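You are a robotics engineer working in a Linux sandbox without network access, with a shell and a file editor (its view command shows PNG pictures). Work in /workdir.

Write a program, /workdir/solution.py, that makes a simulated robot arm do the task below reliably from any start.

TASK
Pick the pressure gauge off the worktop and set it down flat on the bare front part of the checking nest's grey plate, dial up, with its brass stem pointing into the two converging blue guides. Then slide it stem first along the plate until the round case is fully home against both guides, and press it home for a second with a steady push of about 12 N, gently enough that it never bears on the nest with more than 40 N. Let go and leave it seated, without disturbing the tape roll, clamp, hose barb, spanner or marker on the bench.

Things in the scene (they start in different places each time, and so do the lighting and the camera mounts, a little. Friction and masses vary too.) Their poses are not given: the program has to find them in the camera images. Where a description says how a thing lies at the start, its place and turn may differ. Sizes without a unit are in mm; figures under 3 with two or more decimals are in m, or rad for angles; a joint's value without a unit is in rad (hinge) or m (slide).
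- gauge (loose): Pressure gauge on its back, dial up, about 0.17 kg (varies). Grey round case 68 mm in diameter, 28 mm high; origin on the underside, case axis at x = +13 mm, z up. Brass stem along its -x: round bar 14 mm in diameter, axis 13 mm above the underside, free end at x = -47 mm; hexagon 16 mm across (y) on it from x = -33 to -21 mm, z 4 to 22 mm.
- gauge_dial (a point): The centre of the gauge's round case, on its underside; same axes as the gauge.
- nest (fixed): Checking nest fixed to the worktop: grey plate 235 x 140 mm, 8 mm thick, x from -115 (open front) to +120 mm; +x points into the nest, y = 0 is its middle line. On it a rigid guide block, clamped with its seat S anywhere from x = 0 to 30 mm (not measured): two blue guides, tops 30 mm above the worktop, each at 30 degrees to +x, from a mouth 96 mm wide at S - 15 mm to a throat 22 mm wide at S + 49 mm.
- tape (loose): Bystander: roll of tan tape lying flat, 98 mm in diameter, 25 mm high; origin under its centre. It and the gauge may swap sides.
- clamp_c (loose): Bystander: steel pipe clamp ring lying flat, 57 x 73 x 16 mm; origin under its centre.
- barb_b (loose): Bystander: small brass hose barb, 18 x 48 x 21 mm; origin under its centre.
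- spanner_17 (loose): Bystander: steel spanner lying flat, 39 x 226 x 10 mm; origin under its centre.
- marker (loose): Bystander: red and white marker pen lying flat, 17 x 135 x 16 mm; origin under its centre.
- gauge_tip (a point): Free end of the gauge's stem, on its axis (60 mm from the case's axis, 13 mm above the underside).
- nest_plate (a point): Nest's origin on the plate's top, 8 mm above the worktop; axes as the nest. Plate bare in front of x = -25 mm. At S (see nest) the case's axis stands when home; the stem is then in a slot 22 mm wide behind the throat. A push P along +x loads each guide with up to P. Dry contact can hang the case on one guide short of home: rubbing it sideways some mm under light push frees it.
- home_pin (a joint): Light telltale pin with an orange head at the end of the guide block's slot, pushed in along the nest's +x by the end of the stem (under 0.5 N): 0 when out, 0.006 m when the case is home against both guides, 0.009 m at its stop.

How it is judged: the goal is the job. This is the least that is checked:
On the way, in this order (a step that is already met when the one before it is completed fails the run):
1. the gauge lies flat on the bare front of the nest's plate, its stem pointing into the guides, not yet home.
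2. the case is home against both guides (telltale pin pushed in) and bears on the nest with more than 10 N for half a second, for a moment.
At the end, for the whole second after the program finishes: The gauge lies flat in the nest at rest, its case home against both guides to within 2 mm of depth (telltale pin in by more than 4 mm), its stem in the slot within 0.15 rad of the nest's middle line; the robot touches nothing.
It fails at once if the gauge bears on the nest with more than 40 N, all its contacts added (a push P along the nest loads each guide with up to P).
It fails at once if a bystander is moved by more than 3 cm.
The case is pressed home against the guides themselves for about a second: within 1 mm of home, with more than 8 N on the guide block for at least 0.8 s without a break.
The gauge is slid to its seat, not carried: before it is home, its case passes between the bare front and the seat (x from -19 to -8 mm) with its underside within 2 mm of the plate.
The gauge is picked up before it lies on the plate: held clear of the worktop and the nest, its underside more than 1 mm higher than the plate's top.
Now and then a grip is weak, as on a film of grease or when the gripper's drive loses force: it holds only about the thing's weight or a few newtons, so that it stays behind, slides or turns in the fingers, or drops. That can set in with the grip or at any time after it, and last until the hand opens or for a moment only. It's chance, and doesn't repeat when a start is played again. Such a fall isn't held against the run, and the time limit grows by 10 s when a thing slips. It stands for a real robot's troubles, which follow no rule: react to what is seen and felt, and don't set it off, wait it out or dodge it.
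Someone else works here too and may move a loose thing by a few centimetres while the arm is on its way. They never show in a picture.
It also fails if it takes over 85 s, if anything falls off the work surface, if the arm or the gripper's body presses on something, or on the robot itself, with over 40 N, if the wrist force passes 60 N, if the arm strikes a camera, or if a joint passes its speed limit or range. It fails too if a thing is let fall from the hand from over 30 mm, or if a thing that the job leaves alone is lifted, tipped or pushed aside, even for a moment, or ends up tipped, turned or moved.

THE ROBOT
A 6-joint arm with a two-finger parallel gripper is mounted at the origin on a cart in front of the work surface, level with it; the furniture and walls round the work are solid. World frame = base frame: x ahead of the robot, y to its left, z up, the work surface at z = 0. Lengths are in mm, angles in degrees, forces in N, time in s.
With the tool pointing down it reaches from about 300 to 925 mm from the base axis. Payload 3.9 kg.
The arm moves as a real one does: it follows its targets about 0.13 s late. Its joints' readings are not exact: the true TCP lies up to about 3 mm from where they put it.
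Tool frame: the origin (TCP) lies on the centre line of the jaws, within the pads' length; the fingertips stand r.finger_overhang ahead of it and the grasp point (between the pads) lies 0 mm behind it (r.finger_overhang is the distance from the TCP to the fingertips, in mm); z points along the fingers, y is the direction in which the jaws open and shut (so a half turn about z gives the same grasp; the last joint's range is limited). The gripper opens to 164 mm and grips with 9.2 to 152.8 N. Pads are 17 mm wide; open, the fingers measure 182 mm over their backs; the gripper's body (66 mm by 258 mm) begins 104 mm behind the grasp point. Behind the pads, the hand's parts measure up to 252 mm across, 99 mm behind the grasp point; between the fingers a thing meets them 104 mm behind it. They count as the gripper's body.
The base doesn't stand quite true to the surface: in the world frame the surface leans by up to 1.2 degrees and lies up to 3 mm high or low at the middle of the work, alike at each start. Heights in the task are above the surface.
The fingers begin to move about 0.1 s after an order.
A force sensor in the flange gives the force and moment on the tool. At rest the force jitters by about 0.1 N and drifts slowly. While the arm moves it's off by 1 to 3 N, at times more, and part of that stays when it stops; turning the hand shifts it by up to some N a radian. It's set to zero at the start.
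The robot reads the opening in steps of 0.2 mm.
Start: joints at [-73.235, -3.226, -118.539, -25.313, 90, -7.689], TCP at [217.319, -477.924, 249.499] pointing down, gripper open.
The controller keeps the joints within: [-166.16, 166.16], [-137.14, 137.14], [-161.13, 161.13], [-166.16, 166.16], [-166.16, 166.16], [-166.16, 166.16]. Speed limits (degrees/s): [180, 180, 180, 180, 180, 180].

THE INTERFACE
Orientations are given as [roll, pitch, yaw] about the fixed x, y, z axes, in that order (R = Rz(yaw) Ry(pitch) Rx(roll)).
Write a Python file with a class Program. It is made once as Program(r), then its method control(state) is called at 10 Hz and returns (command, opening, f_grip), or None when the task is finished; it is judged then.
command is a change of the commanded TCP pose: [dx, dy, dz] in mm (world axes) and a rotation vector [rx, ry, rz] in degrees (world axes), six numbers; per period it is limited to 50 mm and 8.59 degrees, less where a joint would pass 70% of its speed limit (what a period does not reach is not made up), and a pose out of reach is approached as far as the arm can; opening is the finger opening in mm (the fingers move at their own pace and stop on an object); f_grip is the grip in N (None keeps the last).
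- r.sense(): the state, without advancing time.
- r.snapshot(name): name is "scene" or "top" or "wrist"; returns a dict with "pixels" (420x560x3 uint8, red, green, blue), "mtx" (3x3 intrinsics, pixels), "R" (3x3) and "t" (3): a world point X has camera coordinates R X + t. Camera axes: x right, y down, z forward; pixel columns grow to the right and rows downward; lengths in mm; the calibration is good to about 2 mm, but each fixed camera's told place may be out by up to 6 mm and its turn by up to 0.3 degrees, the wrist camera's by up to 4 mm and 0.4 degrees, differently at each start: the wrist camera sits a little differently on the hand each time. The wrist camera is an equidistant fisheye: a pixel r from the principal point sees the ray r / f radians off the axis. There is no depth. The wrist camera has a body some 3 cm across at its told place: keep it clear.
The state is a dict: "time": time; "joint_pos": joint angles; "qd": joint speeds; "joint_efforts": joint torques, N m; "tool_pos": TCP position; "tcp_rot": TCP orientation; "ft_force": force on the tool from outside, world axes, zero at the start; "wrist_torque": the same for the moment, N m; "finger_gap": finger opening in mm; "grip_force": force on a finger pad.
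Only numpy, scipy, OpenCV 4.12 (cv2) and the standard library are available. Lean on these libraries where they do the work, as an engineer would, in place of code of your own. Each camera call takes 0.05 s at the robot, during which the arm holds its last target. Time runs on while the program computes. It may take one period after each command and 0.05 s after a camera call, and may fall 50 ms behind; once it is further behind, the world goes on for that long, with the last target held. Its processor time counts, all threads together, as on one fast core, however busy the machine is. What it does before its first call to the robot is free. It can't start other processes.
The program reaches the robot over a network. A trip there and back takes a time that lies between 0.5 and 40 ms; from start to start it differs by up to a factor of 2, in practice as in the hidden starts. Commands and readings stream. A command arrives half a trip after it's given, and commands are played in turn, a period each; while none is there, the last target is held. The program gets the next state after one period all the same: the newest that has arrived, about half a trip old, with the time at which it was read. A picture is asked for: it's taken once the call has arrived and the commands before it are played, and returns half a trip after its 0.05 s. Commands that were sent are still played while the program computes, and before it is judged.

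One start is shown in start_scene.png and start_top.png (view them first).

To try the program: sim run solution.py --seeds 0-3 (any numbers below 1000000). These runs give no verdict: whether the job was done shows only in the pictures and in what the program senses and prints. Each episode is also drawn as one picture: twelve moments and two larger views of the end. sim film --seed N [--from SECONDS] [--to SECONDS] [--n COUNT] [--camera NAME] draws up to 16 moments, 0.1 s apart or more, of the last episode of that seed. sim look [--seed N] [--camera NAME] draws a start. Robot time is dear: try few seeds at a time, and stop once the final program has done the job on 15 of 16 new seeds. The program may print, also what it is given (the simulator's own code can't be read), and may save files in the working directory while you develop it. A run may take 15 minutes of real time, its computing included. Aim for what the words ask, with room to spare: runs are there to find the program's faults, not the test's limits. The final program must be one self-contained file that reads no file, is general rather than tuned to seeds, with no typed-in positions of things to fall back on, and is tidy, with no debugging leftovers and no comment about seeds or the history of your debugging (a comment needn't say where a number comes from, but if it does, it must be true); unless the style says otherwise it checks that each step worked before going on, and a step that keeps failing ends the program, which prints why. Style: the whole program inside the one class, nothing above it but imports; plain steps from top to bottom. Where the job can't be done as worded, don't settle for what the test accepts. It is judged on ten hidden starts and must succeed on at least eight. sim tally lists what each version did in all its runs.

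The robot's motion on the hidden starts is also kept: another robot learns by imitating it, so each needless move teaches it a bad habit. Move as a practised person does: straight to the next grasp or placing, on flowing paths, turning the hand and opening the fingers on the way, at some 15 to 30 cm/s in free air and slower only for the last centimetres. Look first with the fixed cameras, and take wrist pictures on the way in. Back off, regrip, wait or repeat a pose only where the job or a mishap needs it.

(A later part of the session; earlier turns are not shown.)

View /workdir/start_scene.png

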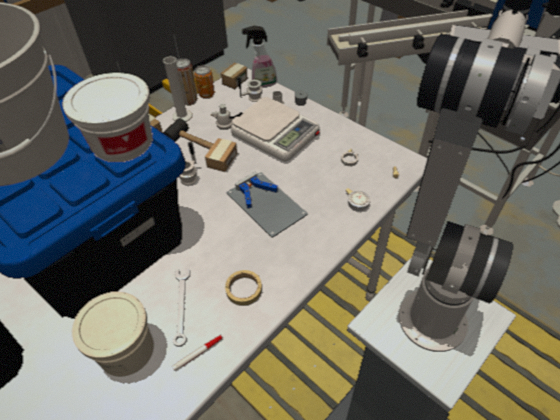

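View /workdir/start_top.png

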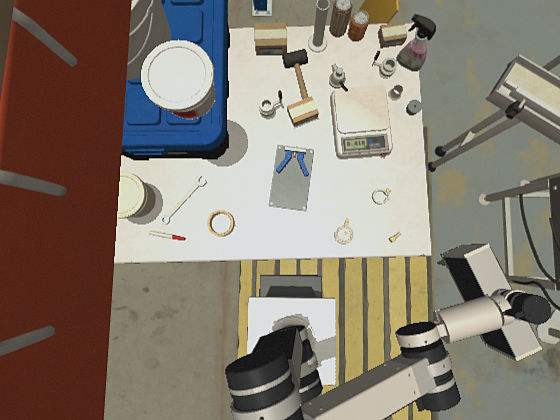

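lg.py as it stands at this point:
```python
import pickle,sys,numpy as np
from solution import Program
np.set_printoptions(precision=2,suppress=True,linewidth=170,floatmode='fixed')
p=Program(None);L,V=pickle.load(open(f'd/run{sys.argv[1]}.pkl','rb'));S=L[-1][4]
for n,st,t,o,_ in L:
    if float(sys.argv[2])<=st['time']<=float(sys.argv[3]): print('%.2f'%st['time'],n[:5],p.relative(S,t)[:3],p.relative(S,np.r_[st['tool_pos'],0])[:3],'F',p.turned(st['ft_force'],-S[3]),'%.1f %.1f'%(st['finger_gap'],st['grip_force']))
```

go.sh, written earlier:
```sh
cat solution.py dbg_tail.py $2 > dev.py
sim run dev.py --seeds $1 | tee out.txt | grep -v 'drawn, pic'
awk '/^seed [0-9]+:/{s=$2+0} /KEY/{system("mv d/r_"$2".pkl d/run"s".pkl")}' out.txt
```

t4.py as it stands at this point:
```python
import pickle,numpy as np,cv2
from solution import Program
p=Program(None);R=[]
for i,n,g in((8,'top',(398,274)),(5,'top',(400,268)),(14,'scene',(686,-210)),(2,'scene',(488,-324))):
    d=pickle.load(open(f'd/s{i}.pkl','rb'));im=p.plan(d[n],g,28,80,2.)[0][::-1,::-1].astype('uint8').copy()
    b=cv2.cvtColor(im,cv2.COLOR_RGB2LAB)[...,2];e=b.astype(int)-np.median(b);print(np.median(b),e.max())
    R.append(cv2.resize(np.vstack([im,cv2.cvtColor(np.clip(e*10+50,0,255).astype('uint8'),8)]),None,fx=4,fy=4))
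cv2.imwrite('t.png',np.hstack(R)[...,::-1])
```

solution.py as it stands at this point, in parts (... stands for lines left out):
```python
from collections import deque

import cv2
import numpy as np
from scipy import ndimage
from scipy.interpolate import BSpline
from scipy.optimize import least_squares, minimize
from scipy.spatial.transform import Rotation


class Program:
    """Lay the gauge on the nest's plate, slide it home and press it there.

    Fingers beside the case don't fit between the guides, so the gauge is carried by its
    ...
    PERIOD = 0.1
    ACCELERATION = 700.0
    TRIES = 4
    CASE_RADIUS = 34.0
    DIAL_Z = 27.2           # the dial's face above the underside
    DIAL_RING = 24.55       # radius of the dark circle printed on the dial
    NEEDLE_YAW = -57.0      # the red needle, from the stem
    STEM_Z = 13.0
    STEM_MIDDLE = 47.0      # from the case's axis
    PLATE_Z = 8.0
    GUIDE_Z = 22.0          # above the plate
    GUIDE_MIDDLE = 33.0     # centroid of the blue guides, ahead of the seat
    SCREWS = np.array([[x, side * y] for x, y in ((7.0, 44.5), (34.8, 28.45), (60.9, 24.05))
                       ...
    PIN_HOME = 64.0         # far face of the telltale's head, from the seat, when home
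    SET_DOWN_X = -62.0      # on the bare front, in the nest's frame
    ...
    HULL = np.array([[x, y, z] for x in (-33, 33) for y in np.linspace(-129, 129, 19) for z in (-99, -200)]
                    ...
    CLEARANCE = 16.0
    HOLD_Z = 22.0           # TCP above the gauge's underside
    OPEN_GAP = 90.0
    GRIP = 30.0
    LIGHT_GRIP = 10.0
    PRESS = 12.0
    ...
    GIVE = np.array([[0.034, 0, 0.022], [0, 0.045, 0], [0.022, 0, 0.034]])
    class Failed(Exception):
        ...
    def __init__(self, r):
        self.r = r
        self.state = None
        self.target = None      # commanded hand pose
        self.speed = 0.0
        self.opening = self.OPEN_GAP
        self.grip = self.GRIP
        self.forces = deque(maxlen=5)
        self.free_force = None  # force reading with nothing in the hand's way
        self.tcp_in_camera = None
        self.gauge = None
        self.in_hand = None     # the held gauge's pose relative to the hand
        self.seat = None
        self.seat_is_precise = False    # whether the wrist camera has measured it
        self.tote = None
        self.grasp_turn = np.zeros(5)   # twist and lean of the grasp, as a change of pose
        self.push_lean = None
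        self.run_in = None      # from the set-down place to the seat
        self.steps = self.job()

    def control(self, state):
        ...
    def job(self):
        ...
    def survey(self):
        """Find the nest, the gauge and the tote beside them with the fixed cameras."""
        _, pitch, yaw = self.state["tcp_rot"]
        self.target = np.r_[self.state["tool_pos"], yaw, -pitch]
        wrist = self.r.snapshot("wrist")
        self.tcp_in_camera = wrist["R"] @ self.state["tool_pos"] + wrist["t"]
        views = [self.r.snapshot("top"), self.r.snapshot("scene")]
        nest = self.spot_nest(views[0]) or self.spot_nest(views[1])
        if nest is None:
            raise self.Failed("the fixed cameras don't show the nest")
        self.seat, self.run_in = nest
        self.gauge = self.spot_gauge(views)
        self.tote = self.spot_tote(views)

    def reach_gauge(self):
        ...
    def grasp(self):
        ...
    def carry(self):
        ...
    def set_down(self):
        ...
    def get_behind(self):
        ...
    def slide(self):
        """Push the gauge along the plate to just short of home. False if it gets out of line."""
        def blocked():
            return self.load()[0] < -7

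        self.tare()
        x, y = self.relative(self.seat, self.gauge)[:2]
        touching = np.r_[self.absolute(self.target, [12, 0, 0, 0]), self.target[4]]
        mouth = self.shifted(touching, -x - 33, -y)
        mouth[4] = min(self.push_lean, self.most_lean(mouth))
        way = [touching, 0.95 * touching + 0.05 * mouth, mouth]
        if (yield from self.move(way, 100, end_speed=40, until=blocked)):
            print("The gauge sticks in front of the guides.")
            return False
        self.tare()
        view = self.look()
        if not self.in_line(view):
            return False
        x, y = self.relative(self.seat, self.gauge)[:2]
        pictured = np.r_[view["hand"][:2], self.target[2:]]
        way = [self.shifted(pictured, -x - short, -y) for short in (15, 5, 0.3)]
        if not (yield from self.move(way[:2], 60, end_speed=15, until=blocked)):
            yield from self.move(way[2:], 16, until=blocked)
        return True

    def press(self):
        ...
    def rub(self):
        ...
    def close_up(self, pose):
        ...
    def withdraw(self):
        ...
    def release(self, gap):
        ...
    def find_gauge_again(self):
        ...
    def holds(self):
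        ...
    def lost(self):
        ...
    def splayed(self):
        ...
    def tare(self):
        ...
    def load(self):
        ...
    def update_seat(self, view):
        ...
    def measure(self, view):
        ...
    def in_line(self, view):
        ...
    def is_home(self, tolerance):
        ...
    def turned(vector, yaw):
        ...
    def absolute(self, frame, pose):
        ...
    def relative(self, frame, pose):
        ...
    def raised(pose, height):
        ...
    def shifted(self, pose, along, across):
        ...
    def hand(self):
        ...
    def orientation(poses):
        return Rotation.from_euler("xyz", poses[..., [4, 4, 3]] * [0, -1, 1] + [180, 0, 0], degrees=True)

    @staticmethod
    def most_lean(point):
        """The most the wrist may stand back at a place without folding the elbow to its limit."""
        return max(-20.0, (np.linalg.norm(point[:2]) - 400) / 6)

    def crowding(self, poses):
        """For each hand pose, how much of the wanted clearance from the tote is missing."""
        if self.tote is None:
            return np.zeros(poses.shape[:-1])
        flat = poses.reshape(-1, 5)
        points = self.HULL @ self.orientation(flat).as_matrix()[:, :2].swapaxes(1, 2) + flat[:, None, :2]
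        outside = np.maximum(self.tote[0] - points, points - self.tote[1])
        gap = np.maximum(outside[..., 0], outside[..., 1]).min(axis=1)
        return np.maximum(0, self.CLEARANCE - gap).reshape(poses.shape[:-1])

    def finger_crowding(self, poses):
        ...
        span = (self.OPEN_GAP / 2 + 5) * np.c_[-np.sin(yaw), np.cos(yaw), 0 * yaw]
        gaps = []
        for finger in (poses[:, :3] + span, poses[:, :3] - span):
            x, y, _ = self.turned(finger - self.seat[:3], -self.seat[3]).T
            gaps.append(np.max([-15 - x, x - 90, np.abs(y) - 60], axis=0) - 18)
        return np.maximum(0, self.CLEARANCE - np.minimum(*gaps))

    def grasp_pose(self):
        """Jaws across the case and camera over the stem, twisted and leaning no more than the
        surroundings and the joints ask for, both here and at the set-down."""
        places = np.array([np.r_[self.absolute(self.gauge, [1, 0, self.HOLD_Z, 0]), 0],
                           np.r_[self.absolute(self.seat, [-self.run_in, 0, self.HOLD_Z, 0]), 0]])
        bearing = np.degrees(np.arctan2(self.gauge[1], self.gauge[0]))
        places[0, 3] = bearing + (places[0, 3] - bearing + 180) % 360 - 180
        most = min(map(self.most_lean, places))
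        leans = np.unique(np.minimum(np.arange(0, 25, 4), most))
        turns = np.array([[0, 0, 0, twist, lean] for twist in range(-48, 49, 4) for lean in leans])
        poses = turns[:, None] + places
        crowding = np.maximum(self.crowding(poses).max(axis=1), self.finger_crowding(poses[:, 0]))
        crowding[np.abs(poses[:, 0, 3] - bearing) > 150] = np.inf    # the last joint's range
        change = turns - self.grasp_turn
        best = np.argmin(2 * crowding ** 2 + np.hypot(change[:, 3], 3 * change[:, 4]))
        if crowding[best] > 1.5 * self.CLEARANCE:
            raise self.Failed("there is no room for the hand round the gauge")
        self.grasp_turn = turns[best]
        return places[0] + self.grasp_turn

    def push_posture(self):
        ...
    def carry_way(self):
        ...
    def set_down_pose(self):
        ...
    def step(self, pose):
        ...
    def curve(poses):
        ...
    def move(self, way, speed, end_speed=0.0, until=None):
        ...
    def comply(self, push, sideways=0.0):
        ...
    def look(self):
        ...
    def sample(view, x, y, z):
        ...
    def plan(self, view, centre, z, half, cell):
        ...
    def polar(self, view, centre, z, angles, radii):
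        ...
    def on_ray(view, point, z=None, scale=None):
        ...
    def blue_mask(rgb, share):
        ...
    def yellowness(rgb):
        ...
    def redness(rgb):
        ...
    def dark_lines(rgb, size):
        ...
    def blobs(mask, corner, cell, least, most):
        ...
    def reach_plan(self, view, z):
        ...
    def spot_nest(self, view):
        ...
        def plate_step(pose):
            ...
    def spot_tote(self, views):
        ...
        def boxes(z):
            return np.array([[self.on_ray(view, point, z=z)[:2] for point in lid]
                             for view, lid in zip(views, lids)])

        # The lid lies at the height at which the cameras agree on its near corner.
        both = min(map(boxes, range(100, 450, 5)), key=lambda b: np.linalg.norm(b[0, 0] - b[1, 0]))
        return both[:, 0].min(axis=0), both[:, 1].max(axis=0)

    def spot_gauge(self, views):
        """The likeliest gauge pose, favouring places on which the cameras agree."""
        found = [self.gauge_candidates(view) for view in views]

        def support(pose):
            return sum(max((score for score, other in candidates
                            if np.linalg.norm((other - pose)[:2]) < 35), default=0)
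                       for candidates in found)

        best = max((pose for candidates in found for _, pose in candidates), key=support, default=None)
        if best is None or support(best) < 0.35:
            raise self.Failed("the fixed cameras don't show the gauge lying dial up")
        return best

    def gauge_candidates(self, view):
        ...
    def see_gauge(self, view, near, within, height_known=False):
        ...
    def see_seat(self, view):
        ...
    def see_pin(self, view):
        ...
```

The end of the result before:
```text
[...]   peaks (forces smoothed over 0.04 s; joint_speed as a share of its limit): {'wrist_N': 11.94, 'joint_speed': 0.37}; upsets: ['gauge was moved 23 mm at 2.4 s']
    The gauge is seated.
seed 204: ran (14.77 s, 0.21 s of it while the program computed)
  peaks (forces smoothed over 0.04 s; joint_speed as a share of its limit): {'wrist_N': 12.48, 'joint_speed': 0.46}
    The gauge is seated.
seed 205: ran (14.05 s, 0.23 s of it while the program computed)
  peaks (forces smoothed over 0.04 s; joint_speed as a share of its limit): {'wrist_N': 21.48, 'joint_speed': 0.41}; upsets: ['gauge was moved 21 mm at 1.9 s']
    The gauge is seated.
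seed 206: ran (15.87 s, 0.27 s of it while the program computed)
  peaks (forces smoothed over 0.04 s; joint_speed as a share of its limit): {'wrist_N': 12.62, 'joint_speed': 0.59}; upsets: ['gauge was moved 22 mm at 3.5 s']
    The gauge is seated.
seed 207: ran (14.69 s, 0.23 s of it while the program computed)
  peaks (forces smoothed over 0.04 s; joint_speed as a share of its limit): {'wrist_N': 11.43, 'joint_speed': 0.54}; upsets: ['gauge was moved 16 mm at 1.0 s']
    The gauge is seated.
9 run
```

```bash
cd /workdir; bash go.sh 202,205 | cut -c1-160; python3 lg.py 202 7 12.2; echo; python3 lg.py 205 2.5 12 | cut -c1-110
```

```text
seed 202: ran (13.69 s, 0.22 s of it while the program computed)
  peaks (forces smoothed over 0.04 s; joint_speed as a share of its limit): {'wrist_N': 10.69, 'joint_speed': 0.23}
  printed:
    KEY 4362
    0.0 reach_gauge [ 219. -476.  248.  -65.   -0.]
       gauge [ 424.84 -265.41    3.    -15.3 ] hand-rel [  -5.87    8.71 -142.77    1.47]
       gauge [ 424.78 -265.48    3.61  -15.42] hand-rel [ -3.4    1.46 -84.74   0.03]
    3.2 grasp [ 426. -266.   26.  -15.    0.]
    3.6 carry [ 426. -266.   29.  -15.    0.]
       gauge [ 397.6  -133.81   35.74    3.01] hand-rel [ -1.6    2.17 -22.66  -0.22]
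    4.7 set_down [ 400. -126.   52.    4.    0.]
    5.7 get_behind [ 398. -126.   33.    4.    0.]
       off [-68.5   -0.67   0.    -0.05] dz -0.0 seat [ 465.81 -118.77   10.44    4.22] hand [-119.64   -2.01   21.95   -0.07] pin 57.5
    6.6 slide [ 348. -129.   32.    4.   -5.]
       off [-44.54  -0.52   0.     1.16] dz -0.0 seat [ 465.92 -118.6     9.96    4.17] hand [-81.03  -2.7   22.57  -0.06] pin 57.9
    8.5 press [ 430. -123.   32.    4.    2.]
       off [0.39 0.12 0.   1.58] dz -0.1 seat [ 465.89 -118.28    9.8     4.05] hand [-35.78  -2.31  22.79   0.05] pin 64.2
    11.3 withdraw [ 431. -122.   33.    4.    2.]
       off [ 0.01  0.18 -0.    1.1 ] dz -0.2 seat [ 466.08 -118.44    9.94    4.13] hand [-62.67  -1.43  66.99   0.  ] pin 64.1
    The gauge is seated.
    12.3 - [ 402. -124.   83.    4.    2.]
    j3 -155.37437691658755
seed 205: ran (14.07 s, 0.25 s of it while the program computed)
  peaks (forces smoothed over 0.04 s; joint_speed as a share of its limit): {'wrist_N': 21.35, 'joint_speed': 0.41}; upsets: ['gauge was moved 21 mm at 2.0 s']
  printed:
    KEY 43474
    0.0 reach_gauge [ 220. -475.  248.  -65.   -0.]
       gauge [ 566.42 -264.68    4.98  -26.41] hand-rel [  15.    -10.76 -142.51    2.28]
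       gauge [ 566.16 -264.82    5.26  -26.35] hand-rel [  1.44  -5.49 -84.53   0.43]
    3.5 grasp [ 567. -265.   27.  -26.    0.]
    3.9 carry [ 567. -265.   31.  -26.    0.]
       gauge [515.22  10.29  35.18  -8.04] hand-rel [ -3.02   2.55 -23.6   -0.05]
    5.6 set_down [525.  18.  53.  -7.   0.]
    6.7 get_behind [532.  17.  34.  -7.   0.]
       off [-70.42   0.06   0.    -0.16] dz -0.3 seat [599.35  10.09  10.88  -7.32] hand [-121.09   -1.84   22.11   -0.15] pin 57.7
    7.7 slide [480.  24.  32.  -7.  10.]
       off [-40.42   0.04  -0.     1.25] dz -0.5 seat [599.62  10.34  10.81  -7.37] hand [-83.51  -2.23  21.93  -0.1 ] pin 57.8
    9.4 press [557.  14.  33.  -7.  10.]
       off [ 0.13  0.1  -0.    1.74] dz -0.5 seat [599.39  10.78  10.78  -7.5 ] hand [-41.94  -2.63  21.91   0.02] pin 64.1
    11.7 withdraw [558.  15.  34.  -7.  10.]
       off [-0.28  0.14 -0.    1.41] dz -0.4 seat [599.41  10.7   11.02  -7.44] hand [-67.51  -1.78  66.79  -0.03] pin 63.8
    The gauge is seated.
    12.7 - [530.  18.  83.  -7.  10.]
    j3 -151.4048412740861
2 run
7.01 slide [-94.74  -1.90  21.89] [-114.62   -2.98   22.37] F [-1.51 -2.05  0.45] 27.8 0.0
7.11 slide [-87.28  -1.75  21.89] [-106.87   -2.79   22.31] F [-1.96 -1.45  0.67] 27.6 0.0
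7.21 slide [-79.83  -1.60  21.89] [-98.41  -3.22  22.66] F [-1.67 -1.79  0.47] 27.6 0.2
7.31 slide [-74.37  -1.49  21.89] [-90.83  -3.14  22.63] F [-2.47 -1.36 -0.54] 27.6 0.2
7.41 slide [-68.91  -1.69  21.89] [-83.44  -2.98  22.60] F [-2.56 -1.73 -1.11] 27.6 0.2
7.60 slide [-63.17  -1.89  21.89] [-74.70  -2.63  22.49] F [-2.83 -2.58 -0.32] 27.6 0.2
7.70 slide [-57.43  -2.07  21.89] [-71.85  -2.11  22.22] F [-3.67 -1.26 -0.30] 27.6 0.2
7.80 slide [-51.69  -2.22  21.89] [-66.44  -2.22  22.32] F [-3.35 -2.10 -0.47] 27.6 0.2
7.90 slide [-45.94  -2.32  21.89] [-60.60  -2.43  22.39] F [-2.86 -2.06 -1.47] 27.6 0.2
8.00 slide [-41.65  -2.35  21.89] [-54.79  -2.51  22.40] F [-3.00 -1.74 -0.45] 27.6 0.2
8.10 slide [-40.43  -2.35  21.89] [-49.01  -2.61  22.39] F [-2.65 -1.33 -0.38] 27.6 0.2
8.20 slide [-39.21  -2.35  21.89] [-44.10  -2.66  22.42] F [-2.55 -1.74 -0.62] 27.6 0.2
8.30 slide [-37.98  -2.35  21.89] [-41.37  -2.63  22.40] F [-2.99 -1.18 -0.68] 27.6 0.2
8.40 slide [-36.95  -2.35  21.89] [-39.83  -2.57  22.36] F [-3.30 -1.46 -0.81] 27.6 0.3
8.50 press [-36.61  -2.34  22.09] [-38.54  -2.56  22.35] F [-3.13 -1.44 -0.80] 27.6 0.3
8.60 press [-36.26  -2.32  22.30] [-37.48  -2.66  22.36] F [-3.11 -1.41 -0.42] 27.6 0.5
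8.70 press [-35.93  -2.27  22.49] [-36.95  -2.51  22.32] F [-4.17 -0.77 -0.15] 27.6 0.9
8.80 press [-35.63  -2.20  22.69] [-36.67  -2.44  22.27] F [-4.98 -0.14  0.42] 27.8 1.3
8.90 press [-35.32  -2.10  22.90] [-36.40  -2.32  22.25] F [-5.14  0.38  0.91] 27.8 1.6
9.00 press [-35.09  -2.00  23.03] [-36.34  -2.27  22.32] F [-6.59  0.49 -0.58] 27.8 2.0
9.10 press [-34.93  -1.89  23.09] [-36.23  -2.26  22.52] F [-8.15  0.75 -1.48] 27.8 2.7
9.20 press [-34.78  -1.79  23.15] [-36.13  -2.26  22.64] F [-8.38  0.31 -1.40] 27.8 2.8
9.30 press [-34.65  -1.72  23.20] [-36.09  -2.23  22.67] F [-8.90 -0.10 -1.44] 27.6 3.0
9.40 press [-34.56  -1.65  23.22] [-36.07  -2.22  22.69] F [-9.85 -0.21 -1.50] 27.6 3.3
9.50 press [-34.47  -1.59  23.24] [-36.06  -2.19  22.69] F [-9.98 -0.52 -1.70] 27.6 3.4
9.60 press [-34.38  -1.54  23.26] [-36.03  -2.17  22.70] F [-10.38  -0.57  -1.16] 27.6 3.6
9.70 press [-34.32  -1.49  23.26] [-36.05  -2.20  22.68] F [-10.79  -0.76  -1.77] 27.6 3.8
9.80 press [-34.26  -1.45  23.26] [-36.04  -2.16  22.66] F [-11.22  -0.79  -1.21] 27.6 3.9
9.90 press [-34.21  -1.42  23.26] [-35.99  -2.14  22.67] F [-11.62  -1.17  -1.04] 27.6 4.1
10.00 press [-34.16  -1.39  23.27] [-35.97  -2.18  22.70] F [-11.68  -1.22  -0.80] 27.6 4.2
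10.10 press [-34.12  -1.36  23.27] [-36.01  -2.16  22.67] F [-12.00  -1.10  -0.76] 27.6 4.3
10.20 press [-34.09  -1.34  23.28] [-35.96  -2.16  22.68] F [-12.15  -1.30  -0.70] 27.6 4.4
10.30 press [-34.06  -1.31  23.27] [-35.99  -2.11  22.63] F [-12.63  -1.18  -0.59] 27.6 4.4
10.40 press [-34.05  -1.30  23.25] [-35.96  -2.13  22.64] F [-12.85  -1.36  -0.80] 27.6 4.5
10.50 press [-34.05  -1.27  23.24] [-35.93  -2.16  22.67] F [-13.14  -1.15  -0.58] 27.6 4.6
10.60 press [-34.03  -1.25  23.23] [-35.92  -2.13  22.68] F [-12.85  -1.31  -0.45] 27.6 4.6
10.70 press [-34.02  -1.23  23.22] [-35.97  -2.14  22.64] F [-13.08  -1.42  -0.47] 27.6 4.6
10.80 press [-34.01  -1.23  23.21] [-35.95  -2.12  22.65] F [-13.10  -1.73  -0.49] 27.6 4.6
10.90 press [-33.99  -1.21  23.20] [-35.95  -2.12  22.66] F [-12.71  -1.40  -0.59] 27.6 4.6
11.00 press [-33.98  -1.21  23.18] [-35.94  -2.11  22.66] F [-12.96  -1.79  -0.79] 27.6 4.5
11.10 press [-33.97  -1.20  23.17] [-35.94  -2.11  22.66] F [-12.95  -1.60  -0.57] 27.6 4.5
11.20 press [-33.95  -1.20  23.16] [-35.95  -2.10  22.63] F [-13.02  -1.78  -0.39] 27.6 4.5
11.30 withd [-35.32  -1.20  23.02] [-35.94  -2.10  22.66] F [-12.80  -2.02  -0.80] 27.6 4.5
11.48 withd [-37.14  -1.20  22.84] [-35.96  -2.10  22.64] F [-13.50  -1.41  -0.47] 27.6 4.8
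11.58 withd [-38.95  -1.20  22.66] [-35.94  -2.11  22.72] F [-11.89  -1.93  -1.32] 27.6 4.1
11.68 withd [-44.05  -1.19  23.88] [-36.19  -2.09  23.13] F [-5.16 -1.36 -1.33] 27.6 1.5
11.78 withd [-51.85  -1.18  31.80] [-36.97  -1.87  23.63] F [-1.97 -1.43 -0.35] 27.6 0.0
11.88 withd [-58.17  -1.17  46.61] [-40.74  -1.83  24.56] F [-2.24 -1.65 -2.24] 27.6 0.0
11.98 withd [-61.81  -1.16  60.92] [-47.20  -1.88  29.54] F [-2.00 -1.06 -1.94] 27.6 0.0
12.08 withd [-63.47  -1.16  69.71] [-53.76  -1.90  40.32] F [-2.55 -2.10 -2.60] 27.6 0.0
12.18 withd [-63.95  -1.16  72.66] [-59.02  -1.66  53.48] F [-2.72 -0.51 -0.45] 27.6 0.0

2.59 reach [   1.35 -267.94   88.13] [  -2.27 -257.29  119.23] F [0.07 2.38 0.89] 90.1 0.0
2.69 reach [   2.85 -273.71   73.76] [   0.08 -259.42  111.50] F [-0.32  1.69  2.05] 90.1 0.0
2.79 reach [   3.87 -277.65   63.95] [   1.44 -264.16   98.56] F [-0.42  2.14 -0.30] 90.1 0.0
2.89 reach [   3.78 -277.72   53.27] [   2.78 -269.73   84.33] F [ 0.00  0.76 -0.43] 90.1 0.0
3.08 reach [   3.70 -277.78   41.44] [   3.89 -276.67   66.24] F [-0.04  0.79  0.61] 90.1 0.0
3.18 reach [   3.65 -277.81   29.61] [   4.71 -277.83   60.17] F [-0.15  0.42  1.66] 90.1 0.0
3.28 reach [   3.64 -277.83   19.64] [   4.40 -278.01   49.52] F [0.15 1.30 0.84] 90.1 0.0
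3.38 reach [   3.64 -277.83   16.24] [   4.09 -278.04   37.76] F [0.05 0.80 1.00] 90.1 0.0
3.48 grasp [   3.64 -277.83   16.24] [   3.87 -278.04   26.86] F [ 0.42  0.56 -0.77] 90.1 0.0
3.58 grasp [   3.64 -277.83   16.24] [   4.02 -278.20   20.24] F [-4.10  5.77 22.09] 90.1 12.2
3.68 grasp [   3.64 -277.83   16.24] [   5.61 -279.79   19.97] F [-3.31 -0.00 22.71] 85.9 10.5
3.78 grasp [   3.64 -277.83   16.24] [   5.46 -279.71   19.17] F [-0.72  1.22  9.15] 72.7 3.8
3.88 carry [   3.61 -277.79   19.57] [   5.29 -279.27   18.59] F [-1.30  0.36 13.66] 67.3 30.4
3.98 carry [   3.18 -277.18   29.47] [   5.32 -279.30   18.60] F [ 1.14 -0.40  9.49] 67.3 30.0
4.08 carry [   0.16 -272.90   44.98] [   4.29 -278.72   18.66] F [ 0.75  0.10 -2.38] 67.3 30.0
4.18 carry [ -11.63 -256.22   50.66] [   2.39 -277.74   23.27] F [ 0.60  0.91 -3.75] 67.3 30.0
4.28 carry [ -25.32 -236.84   50.38] [   1.15 -275.88   35.63] F [ 1.85 -1.57 -0.83] 67.3 30.0
4.38 carry [ -39.01 -217.46   50.10] [  -4.79 -266.54   46.57] F [ 1.16 -1.86  1.13] 67.3 30.0
4.48 carry [ -52.70 -198.08   49.82] [ -16.70 -249.83   50.01] F [ 0.19  1.03 -1.38] 67.3 30.0
4.58 carry [ -64.82 -177.79   49.52] [ -30.08 -230.91   50.43] F [-0.64  0.70 -1.31] 67.3 30.0
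4.68 carry [ -73.04 -155.75   49.20] [ -43.67 -211.55   50.23] F [ 0.70  1.26 -1.57] 67.3 30.0
4.78 carry [ -78.31 -132.87   48.87] [ -56.52 -191.61   49.91] F [ 0.16  0.88 -1.18] 67.3 30.0
4.88 carry [ -81.40 -109.62   48.53] [ -66.78 -170.58   49.62] F [-0.39 -0.53 -0.67] 67.3 30.0
4.98 carry [-82.85 -86.22  48.19] [ -74.00 -148.39   49.32] F [-1.28  0.70 -1.84] 67.3 30.0
5.08 carry [-83.03 -62.78  47.85] [ -78.64 -125.52   48.97] F [-0.57  1.22 -0.85] 67.3 30.0
5.18 carry [-82.20 -39.55  47.52] [ -81.18 -102.38   48.68] F [-0.68  1.29 -1.46] 67.3 30.0
5.28 carry [-80.93 -20.84  47.24] [-82.22 -79.04  48.41] F [-0.50  0.79 -1.33] 67.3 30.0
5.38 carry [-79.84  -8.59  47.07] [-82.75 -55.78  48.15] F [-1.27  2.12 -1.72] 67.3 30.0
5.48 carry [-79.23  -2.45  46.98] [-81.84 -34.90  48.05] F [ 0.24  2.45 -1.39] 67.3 30.0
5.58 set_d [-75.16  -2.45  42.27] [-80.84 -18.81  47.86] F [-0.61  2.40 -1.53] 67.3 30.0
5.78 set_d [-70.49  -2.45  34.85] [-79.30  -4.34  47.49] F [-0.59  0.75 -0.03] 67.7 10.0
5.88 set_d [-67.95  -2.45  26.81] [-77.36  -3.29  44.83] F [-0.72  1.47 -0.25] 67.7 10.0
5.98 set_d [-67.71  -2.45  23.48] [-73.18  -3.05  39.48] F [ 0.18  1.37 -0.52] 67.7 10.0
6.08 set_d [-67.71  -2.45  23.12] [-69.79  -2.93  32.15] F [ 0.67  0.73 -1.12] 67.7 10.0
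6.18 set_d [-67.71  -2.45  22.72] [-68.47  -2.93  26.36] F [ 0.31  1.03 -2.55] 67.7 10.0
6.28 set_d [-67.71  -2.45  22.33] [-67.94  -2.90  24.07] F [-0.25  1.19 -1.72] 67.7 10.0
6.38 set_d [-67.71  -2.45  21.94] [-67.58  -2.81  23.51] F [ 0.01  1.51 -1.53] 67.7 10.0
6.48 set_d [-67.71  -2.45  21.55] [-67.37  -2.76  23.22] F [ 0.02  1.21 -1.47] 67.7 10.0
6.58 set_d [-67.71  -2.45  21.16] [-67.22  -2.77  22.92] F [-0.22  1.02 -1.38] 67.7 10.0
6.68 get_b [-67.71  -2.45  22.62] [-67.06  -2.77  22.62] F [-0.52  1.59  1.17] 67.7 10.0
6.78 get_b [-67.71  -2.45  22.62] [-66.69  -2.77  22.61] F [-0.92  1.46  3.66] 67.7 10.0
6.88 get_b [-70.12  -2.44  22.56] [-66.96  -2.79  22.51] F [-0.19  1.15 -0.07] 71.8 0.0
6.98 get_b [-77.33  -2.44  22.38] [-67.30  -2.83  22.66] F [0.39 1.41 0.48] 79.0 0.0
7.08 get_b [-89.04  -2.43  22.10] [-68.54  -2.81  22.85] F [1.30 1.50 0.43] 79.9 0.0
7.18 get_b [-101.73   -2.42   21.79] [-72.85  -2.80  23.12] F [1.55 0.68 0.66] 80.1 0.0
7.28 get_b [-113.44   -2.41   21.51] [-81.17  -2.74  23.13] F [ 0.50  1.85 -0.04] 79.9 0.0
7.38 get_b [-120.66   -2.40   21.33] [-92.56  -2.74  22.52] F [0.01 1.05 0.51] 76.6 0.0
7.48 get_b [-123.07   -2.40   21.27] [-104.56   -2.68   21.95] F [-0.55  0.87 -0.20] 70.3 0.0
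7.58 get_b [-123.07   -2.40   21.27] [-114.28   -2.66   21.81] F [-1.45  2.18  0.23] 57.1 0.0
7.68 slide [-119.67   -2.40   21.27] [-119.90   -2.68   21.93] F [-1.04  0.91  0.26] 42.3 0.0
7.88 slide [-110.50   -2.41   21.27] [-122.29   -2.73   22.10] F [-0.55  1.05  0.44] 28.0 0.0
7.98 slide [-100.64   -2.41   21.27] [-121.32   -2.71   21.96] F [-1.58  1.22  0.60] 27.8 0.0
8.08 slide [-90.79  -2.40  21.27] [-115.59   -2.51   21.73] F [-1.36  1.27  0.30] 27.6 0.0
8.18 slide [-80.93  -2.40  21.27] [-106.69   -2.33   21.68] F [-1.37  1.03  0.67] 27.6 0.1
8.28 slide [-73.65  -2.40  21.27] [-96.87  -2.41  21.72] F [-0.90  0.43 -0.28] 27.6 0.2
8.38 slide [-68.43  -2.48  21.27] [-87.06  -2.56  21.72] F [-1.51  1.24  0.78] 27.6 0.1
8.57 slide [-62.92  -2.55  21.27] [-74.63  -2.85  21.82] F [-1.00  1.46  0.58] 27.6 0.2
8.68 slide [-57.41  -2.61  21.27] [-71.14  -2.96  21.67] F [-1.23  1.72  0.47] 27.6 0.2
8.78 slide [-51.90  -2.64  21.27] [-66.13  -3.00  21.72] F [-1.22  1.26  0.43] 27.6 0.2
8.88 slide [-47.84  -2.65  21.27] [-60.73  -3.01  21.68] F [-1.36  0.71  0.62] 27.6 0.2
8.97 slide [-46.62  -2.65  21.27] [-55.20  -3.06  21.73] F [0.20 1.30 0.57] 27.6 0.1
9.07 slide [-45.39  -2.65  21.27] [-50.51  -3.02  21.71] F [-0.23  0.80  0.65] 27.6 0.1
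9.18 slide [-44.17  -2.64  21.27] [-47.68  -3.04  21.75] F [-0.81  1.09  0.56] 27.6 0.2
9.28 slide [-43.14  -2.64  21.27] [-46.17  -3.06  21.67] F [-1.60  1.30  1.15] 27.6 0.2
9.38 press [-42.74  -2.64  21.53] [-44.84  -3.04  21.71] F [-1.30  1.27  0.30] 27.6 0.2
9.47 press [-42.37  -2.61  21.76] [-43.79  -2.89  21.66] F [-2.13  1.95  0.05] 27.6 0.5
9.57 press [-42.02  -2.54  21.97] [-43.15  -2.84  21.68] F [-2.67  2.76 -0.20] 27.6 0.8
9.68 press [-41.68  -2.46  22.17] [-42.78  -2.78  21.66] F [-2.92  3.06 -0.05] 27.8 1.1
9.78 press [-41.38  -2.37  22.37] [-42.59  -2.76  21.54] F [-4.66  3.13  0.65] 27.8 1.9
9.88 press [-41.13  -2.28  22.53] [-42.42  -2.74  21.61] F [-6.11  3.30  0.64] 27.8 2.7
9.97 press [-40.93  -2.18  22.65] [-42.35  -2.77  21.64] F [-7.40  3.56  0.32] 27.8 3.1
10.07 press [-40.76  -2.07  22.76] [-42.28  -2.74  21.66] F [-8.31  3.58  0.49] 27.8 3.6
10.18 press [-40.62  -1.95  22.85] [-42.19  -2.71  21.68] F [-9.42  3.78  0.69] 27.8 4.0
10.28 press [-40.51  -1.84  22.93] [-42.13  -2.72  21.68] F [-10.03   3.85   0.83] 27.8 4.3
10.38 press [-40.41  -1.70  23.00] [-42.10  -2.76  21.68] F [-10.87   4.18   0.96] 27.6 4.6
10.47 press [-40.35  -1.61  23.04] [-42.07  -2.67  21.64] F [-11.53   3.36   0.69] 27.6 4.8
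10.57 press [-40.29  -1.53  23.09] [-42.03  -2.62  21.69] F [-11.72   2.86   0.71] 27.6 4.9
10.68 press [-40.24  -1.49  23.11] [-42.04  -2.57  21.67] F [-12.07   2.12   0.51] 27.6 5.1
10.78 press [-40.20  -1.46  23.14] [-42.03  -2.58  21.66] F [-12.31   1.98   0.88] 27.6 5.2
10.88 press [-40.16  -1.43  23.18] [-42.02  -2.53  21.67] F [-12.46   1.98   0.92] 27.6 5.3
10.97 press [-40.14  -1.41  23.19] [-41.99  -2.51  21.68] F [-12.71   1.68   0.69] 27.6 5.3
11.07 press [-40.11  -1.38  23.22] [-41.99  -2.52  21.67] F [-12.90   1.79   0.97] 27.6 5.4
11.18 press [-40.09  -1.38  23.23] [-41.98  -2.50  21.68] F [-12.70   1.34   0.63] 27.6 5.4
11.28 press [-40.07  -1.37  23.25] [-42.00  -2.48  21.68] F [-12.93   1.37   0.71] 27.6 5.5
11.38 press [-40.06  -1.37  23.26] [-41.99  -2.46  21.69] F [-13.15   1.21   0.66] 27.6 5.5
11.47 press [-40.05  -1.36  23.26] [-42.01  -2.47  21.67] F [-13.36   1.46   0.82] 27.6 5.5
11.57 press [-40.04  -1.35  23.27] [-41.98  -2.49  21.68] F [-12.86   1.50   0.48] 27.6 5.5
11.68 withd [-41.42  -1.35  22.84] [-41.94  -2.50  21.70] F [-13.01   1.14   0.43] 27.6 5.6
11.87 withd [-43.23  -1.34  22.27] [-41.94  -2.50  21.72] F [-13.07   1.58   0.70] 27.6 5.6
11.97 withd [-45.04  -1.34  21.70] [-41.97  -2.49  21.78] F [-11.96   1.19  -0.62] 27.6 5.1
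```

```bash
cd /workdir; cat > t8.py <<'E'
import pickle,numpy as np,cv2,glob
from solution import Program
p=Program(None);T=[]
for i in (205,100,2,6,24,8,18,16,4,25,29,13):
    L,V=pickle.load(open(f'd/run{i}.pkl','rb'));v=V[0];g=p.see_gauge(v,v['gauge'],100)
    rgb,c=p.plan(v,g,g[2]+12,100,1.)
    l=p.dark_lines(rgb,7);y=p.yellowness(rgb);y-=np.median(y)
    t=cv2.morphologyEx(np.log(rgb[...,2]+30),cv2.MORPH_TOPHAT,np.ones((9,9)))
    m=np.clip(np.dstack([l*800,t*800,y*1500]),0,255)
    o=[]
    for q in(rgb,m):
        q=cv2.resize(q[::-1,::-1].astype('uint8'),(280,280));cv2.circle(q,(140,140),78,(255,255,255),1);o.append(q)
    T.append(np.hstack(o))
cv2.imwrite('t.png',np.vstack([np.hstack(T[i:i+3]) for i in range(0,12,3)])[...,::-1])
E
python3 t8.py
```

View /workdir/t.png

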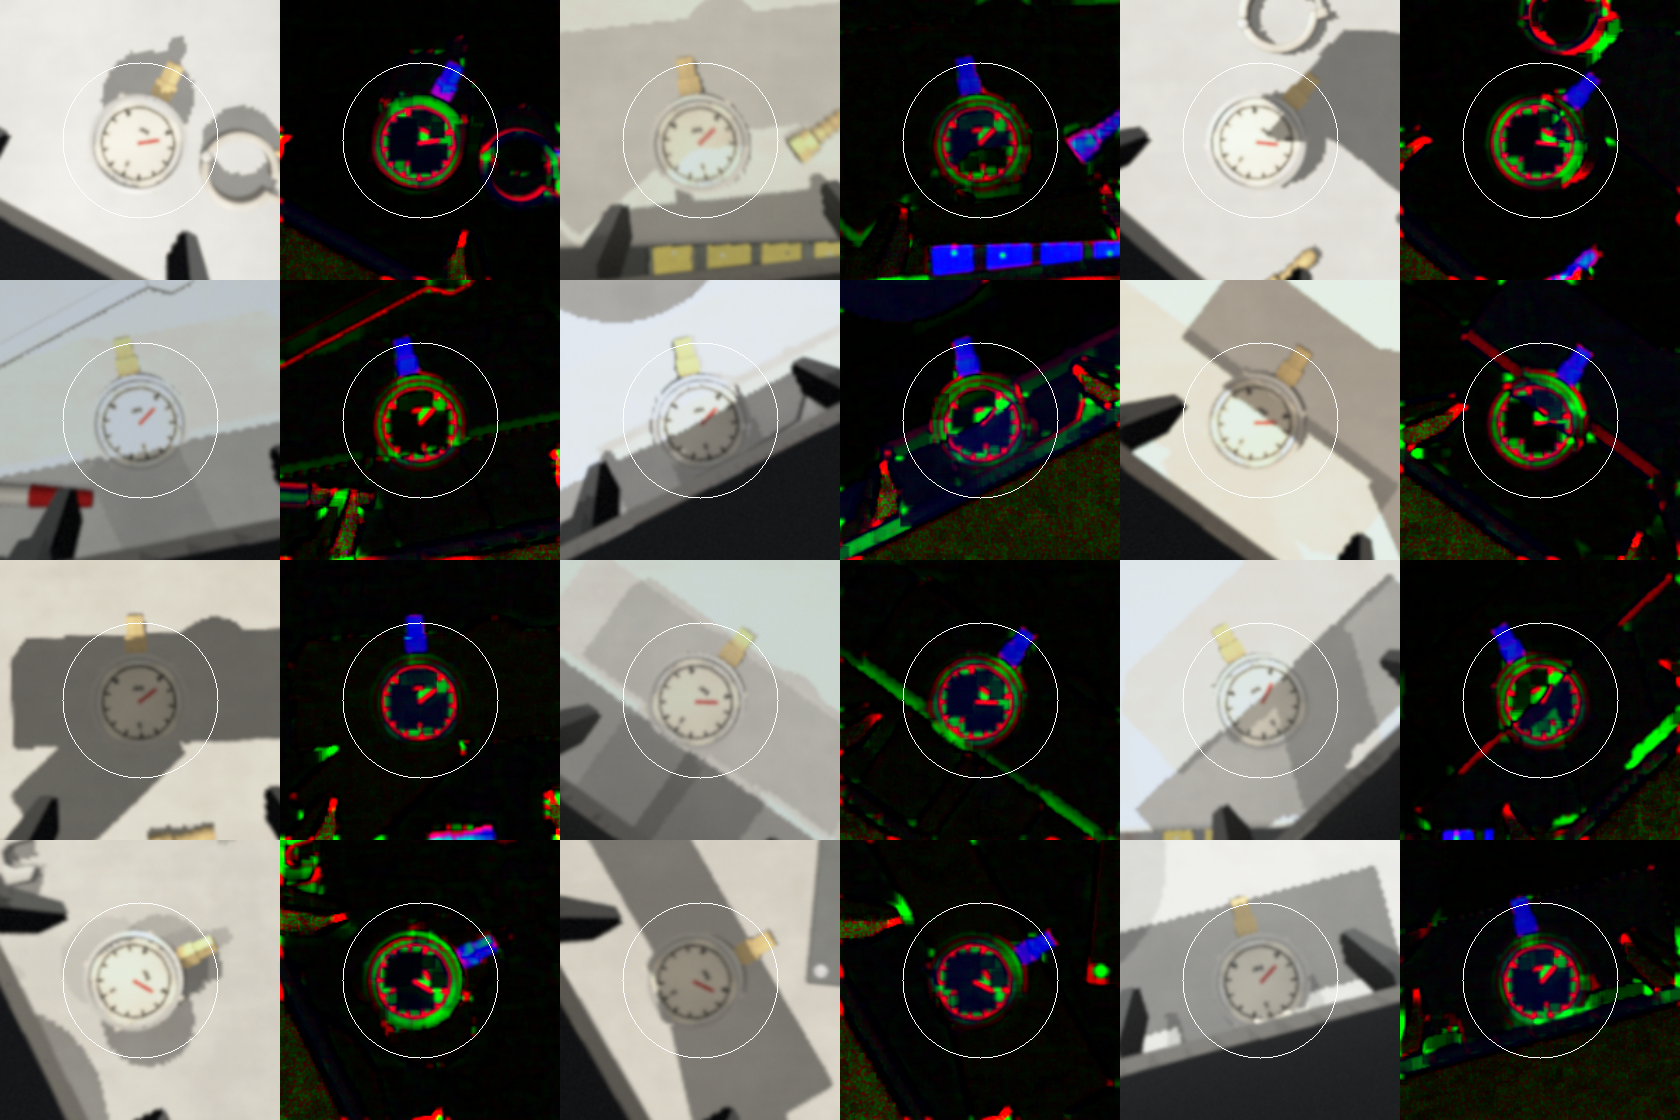

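```bash
cd /workdir; python3 - <<'E'
s=open('solution.py').read()
def rep(a,b):
    global s
    assert a in s,a
    s=s.replace(a,b)
rep("from scipy.spatial.transform","from scipy.spatial import KDTree\nfrom scipy.spatial.transform")
rep("        self.tote = None\n","        self.tote = None\n        self.clutter = None\n")
rep("        self.tote = self.spot_tote(views)\n","        self.tote = self.spot_tote(views)\n        self.clutter = self.spot_clutter(views[0])\n")
rep("the gauge and the tote beside them with","the gauge and the things round them with")
rep("    def spot_gauge(self",'''    def spot_clutter(self, view):
        """A search tree of the places where small things other than the gauge show."""
        rgb, corner = self.reach_plan(view, self.STEM_Z)
        marks = self.blobs(self.dark_lines(rgb, 9) > 0.08, corner, 2.0, 40, np.inf)
        points = np.vstack([np.empty((0, 2)), *marks])
        stem = self.absolute(self.gauge, [self.STEM_MIDDLE, 0, 0, 0])
        return KDTree(points[(np.linalg.norm(points - self.gauge[:2], axis=1) > self.CASE_RADIUS + 20)
                             & (np.linalg.norm(points - stem[:2], axis=1) > 25)])

    def spot_gauge(self''')
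rep("    def grasp_pose(self):",'''    def clutter_crowding(self, poses):
        """The same for the ground the closing fingers sweep and the things lying about."""
        swept = np.array([[x, side * y, 0] for x in (-8.5, 0, 8.5) for side in (-1, 1)
                          for y in np.linspace(self.CASE_RADIUS, self.OPEN_GAP / 2 + 9, 4)])
        gap = self.clutter.query(self.footprint(poses, swept))[0].min(axis=1)
        return np.maximum(0, self.CLEARANCE - gap)

    def grasp_pose(self):''')
rep('''        flat = poses.reshape(-1, 5)
        points = self.HULL @ self.orientation(flat).as_matrix()[:, :2].swapaxes(1, 2) + flat[:, None, :2]
''','''        points = self.footprint(poses.reshape(-1, 5), self.HULL)
''')
rep("    def crowding(self, poses):",'''    def footprint(self, poses, points):
        """World x and y of points in the tool frame, for each hand pose."""
        return points @ self.orientation(poses).as_matrix()[:, :2].swapaxes(1, 2) + poses[:, None, :2]

    def crowding(self, poses):''')
rep('''        best = np.argmin(2 * crowding ** 2 + np.hypot(change[:, 3], 3 * change[:, 4]))''','''        best = np.argmin(2 * crowding ** 2 + 0.4 * self.clutter_crowding(poses[:, 0]) ** 2
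                         + np.hypot(change[:, 3], 3 * change[:, 4]))''')
rep('''until=blocked)):
            yield from self.move(way[2:]''','''until=blocked)):
            self.tare()
            yield from self.move(way[2:]''')
open('solution.py','w').write(s)
E
cat > t9.py <<'E'
import pickle,numpy as np,cv2,time
from solution import Program
T=[]
for i in range(32):
    p=Program(None);d=pickle.load(open(f'd/s{i}.pkl','rb'));V=[d['top'],d['scene']]
    p.seat,p.run_in=p.spot_nest(V[0]);p.gauge=p.spot_gauge(V);t=time.process_time();p.clutter=p.spot_clutter(V[0]);p.grasp_pose();t=time.process_time()-t
    im,c=p.plan(V[0],p.gauge,13,130,1.3);im=im.astype('uint8')
    for q in ((p.clutter.data-c)/1.3).astype(int):
        if q.min()>=0 and q.max()<200: im[q[0],q[1]]=0,0,255
    im=im[::-1,::-1].copy();cv2.putText(im,'%d: %d'%(i,p.grasp_turn[3]),(2,15),0,.6,(255,0,0),2);T.append(im[:200,:200])
print(t);cv2.imwrite('t.png',np.vstack([np.hstack(T[i:i+8]) for i in range(0,32,8)])[...,::-1])
E
python3 t9.py; bash go.sh 202,205 | cut -c1-160 | grep -vE 'off'
```

View /workdir/t.png

```text
0.03312780299999929
seed 202: ran (13.64 s, 0.17 s of it while the program computed)
  peaks (forces smoothed over 0.04 s; joint_speed as a share of its limit): {'wrist_N': 12.15, 'joint_speed': 0.23}
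  printed:
    KEY 4362
    0.0 reach_gauge [ 219. -476.  248.  -65.   -0.]
       gauge [ 424.86 -265.41    3.1   -15.29] hand-rel [  -5.86    8.72 -142.67    1.47]
       gauge [ 424.77 -265.47    3.6   -15.44] hand-rel [ -3.42   1.47 -84.82   0.  ]
    3.2 grasp [ 426. -266.   26.  -15.    0.]
    3.6 carry [ 426. -266.   29.  -15.    0.]
       gauge [ 397.6  -133.82   35.75    3.03] hand-rel [ -1.6    2.17 -22.64  -0.2 ]
    4.7 set_down [ 400. -126.   52.    4.    0.]
    5.7 get_behind [ 398. -126.   33.    4.    0.]
    6.6 slide [ 348. -129.   32.    4.   -5.]
    8.4 press [ 430. -123.   32.    4.    2.]
    11.2 withdraw [ 432. -122.   34.    4.    2.]
    The gauge is seated.
    12.2 - [ 403. -124.   83.    4.    2.]
    j3 -155.37098292307772
seed 205: ran (30.03 s, 0.26 s of it while the program computed)
  peaks (forces smoothed over 0.04 s; joint_speed as a share of its limit): {'wrist_N': 9.14, 'joint_speed': 0.33}; upsets: ['gauge was moved 21 mm at 2.0 s']
  printed:
    KEY 43474
    0.0 reach_gauge [ 220. -475.  248.  -65.   -0.]
       gauge [ 566.41 -265.18    4.94  -26.24] hand-rel [  16.54   -9.3  -142.27   10.23]
       gauge [ 565.96 -266.72    5.32  -25.92] hand-rel [  2.78  -4.22 -78.38  29.02]
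    3.9 grasp [ 567. -267.   27.  -62.    0.]
    4.3 carry [ 567. -267.   31.  -62.    0.]
       gauge [519.34   9.46  37.05  -7.91] hand-rel [ -0.81   2.54 -22.09  36.13]
    6.0 set_down [523.  17.  52. -43.   0.]
    7.1 get_behind [529.  15.  32. -44.   0.]
    The gauge is not seen in line with the guides.
    8.6 find_gauge_again [476.  23.  33.  -8.  10.]
       gauge [525.36  17.46  10.41   3.04] hand-rel [  45.65    7.4  -138.02   10.54]
    10.2 reach_gauge [481.  16. 150.  -8.  10.]
       gauge [526.17  16.31   9.57   3.23] hand-rel [   7.19    3.57 -130.76   31.49]
       gauge [526.16  15.8    9.52   3.42] hand-rel [ -1.15  -1.27 -86.23  36.26]
    12.1 grasp [527.  16.  32. -33.   0.]
    12.5 carry [527.  16.  34. -33.   0.]
       gauge [525.75  20.52  39.86  -5.44] hand-rel [ -1.11   2.55 -22.26  35.9 ]
    13.2 set_down [529.  18.  56. -43.   0.]
    14.2 get_behind [529.  15.  32. -43.   0.]
    The gauge is not seen in line with the guides.
    15.7 find_gauge_again [476.  23.  33.  -8.  10.]
       gauge [523.9   17.35  10.42   3.97] hand-rel [  45.52    7.38 -137.98   11.51]
    17.3 reach_gauge [480.  16. 150.  -8.  10.]
       gauge [524.68  16.26   9.61   4.13] hand-rel [   7.23    3.55 -130.74   31.63]
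       gauge [524.67  15.78   9.47   4.33] hand-rel [ -1.2   -1.24 -86.31  36.26]
    19.1 grasp [526.  16.  31. -32.   0.]
    19.5 carry [526.  16.  34. -32.   0.]
       gauge [525.83  20.47  39.8   -5.37] hand-rel [ -1.09   2.55 -22.18  35.86]
    20.2 set_down [529.  18.  56. -43.   0.]
    21.2 get_behind [529.  15.  32. -43.   0.]
    The gauge is not seen in line with the guides.
    22.7 find_gauge_again [476.  23.  33.  -8.  10.]
       gauge [524.02  17.31  10.42   3.91] hand-rel [  45.53    7.36 -137.98   11.43]
    24.3 reach_gauge [480.  16. 150.  -8.  10.]
       gauge [524.82  16.21   9.64   4.05] hand-rel [   7.24    3.55 -130.71   31.6 ]
       gauge [524.81  15.73   9.49   4.26] hand-rel [ -1.2   -1.23 -86.32  36.25]
    26.2 grasp [526.  16.  31. -32.   0.]
    26.6 carry [526.  16.  34. -32.   0.]
    The gauge slipped out of the fingers.
    27.2 find_gauge_again [527.  19.  62. -42.   0.]
       gauge [521.19  21.11   9.27   5.56] hand-rel [  28.62   32.7  -141.59   47.62]
    Stopped: the gauge could not be laid in line with the guides
    28.6 - [475.  16. 150. -42.   0.]
    j3 -151.6627774608488
2 run
```

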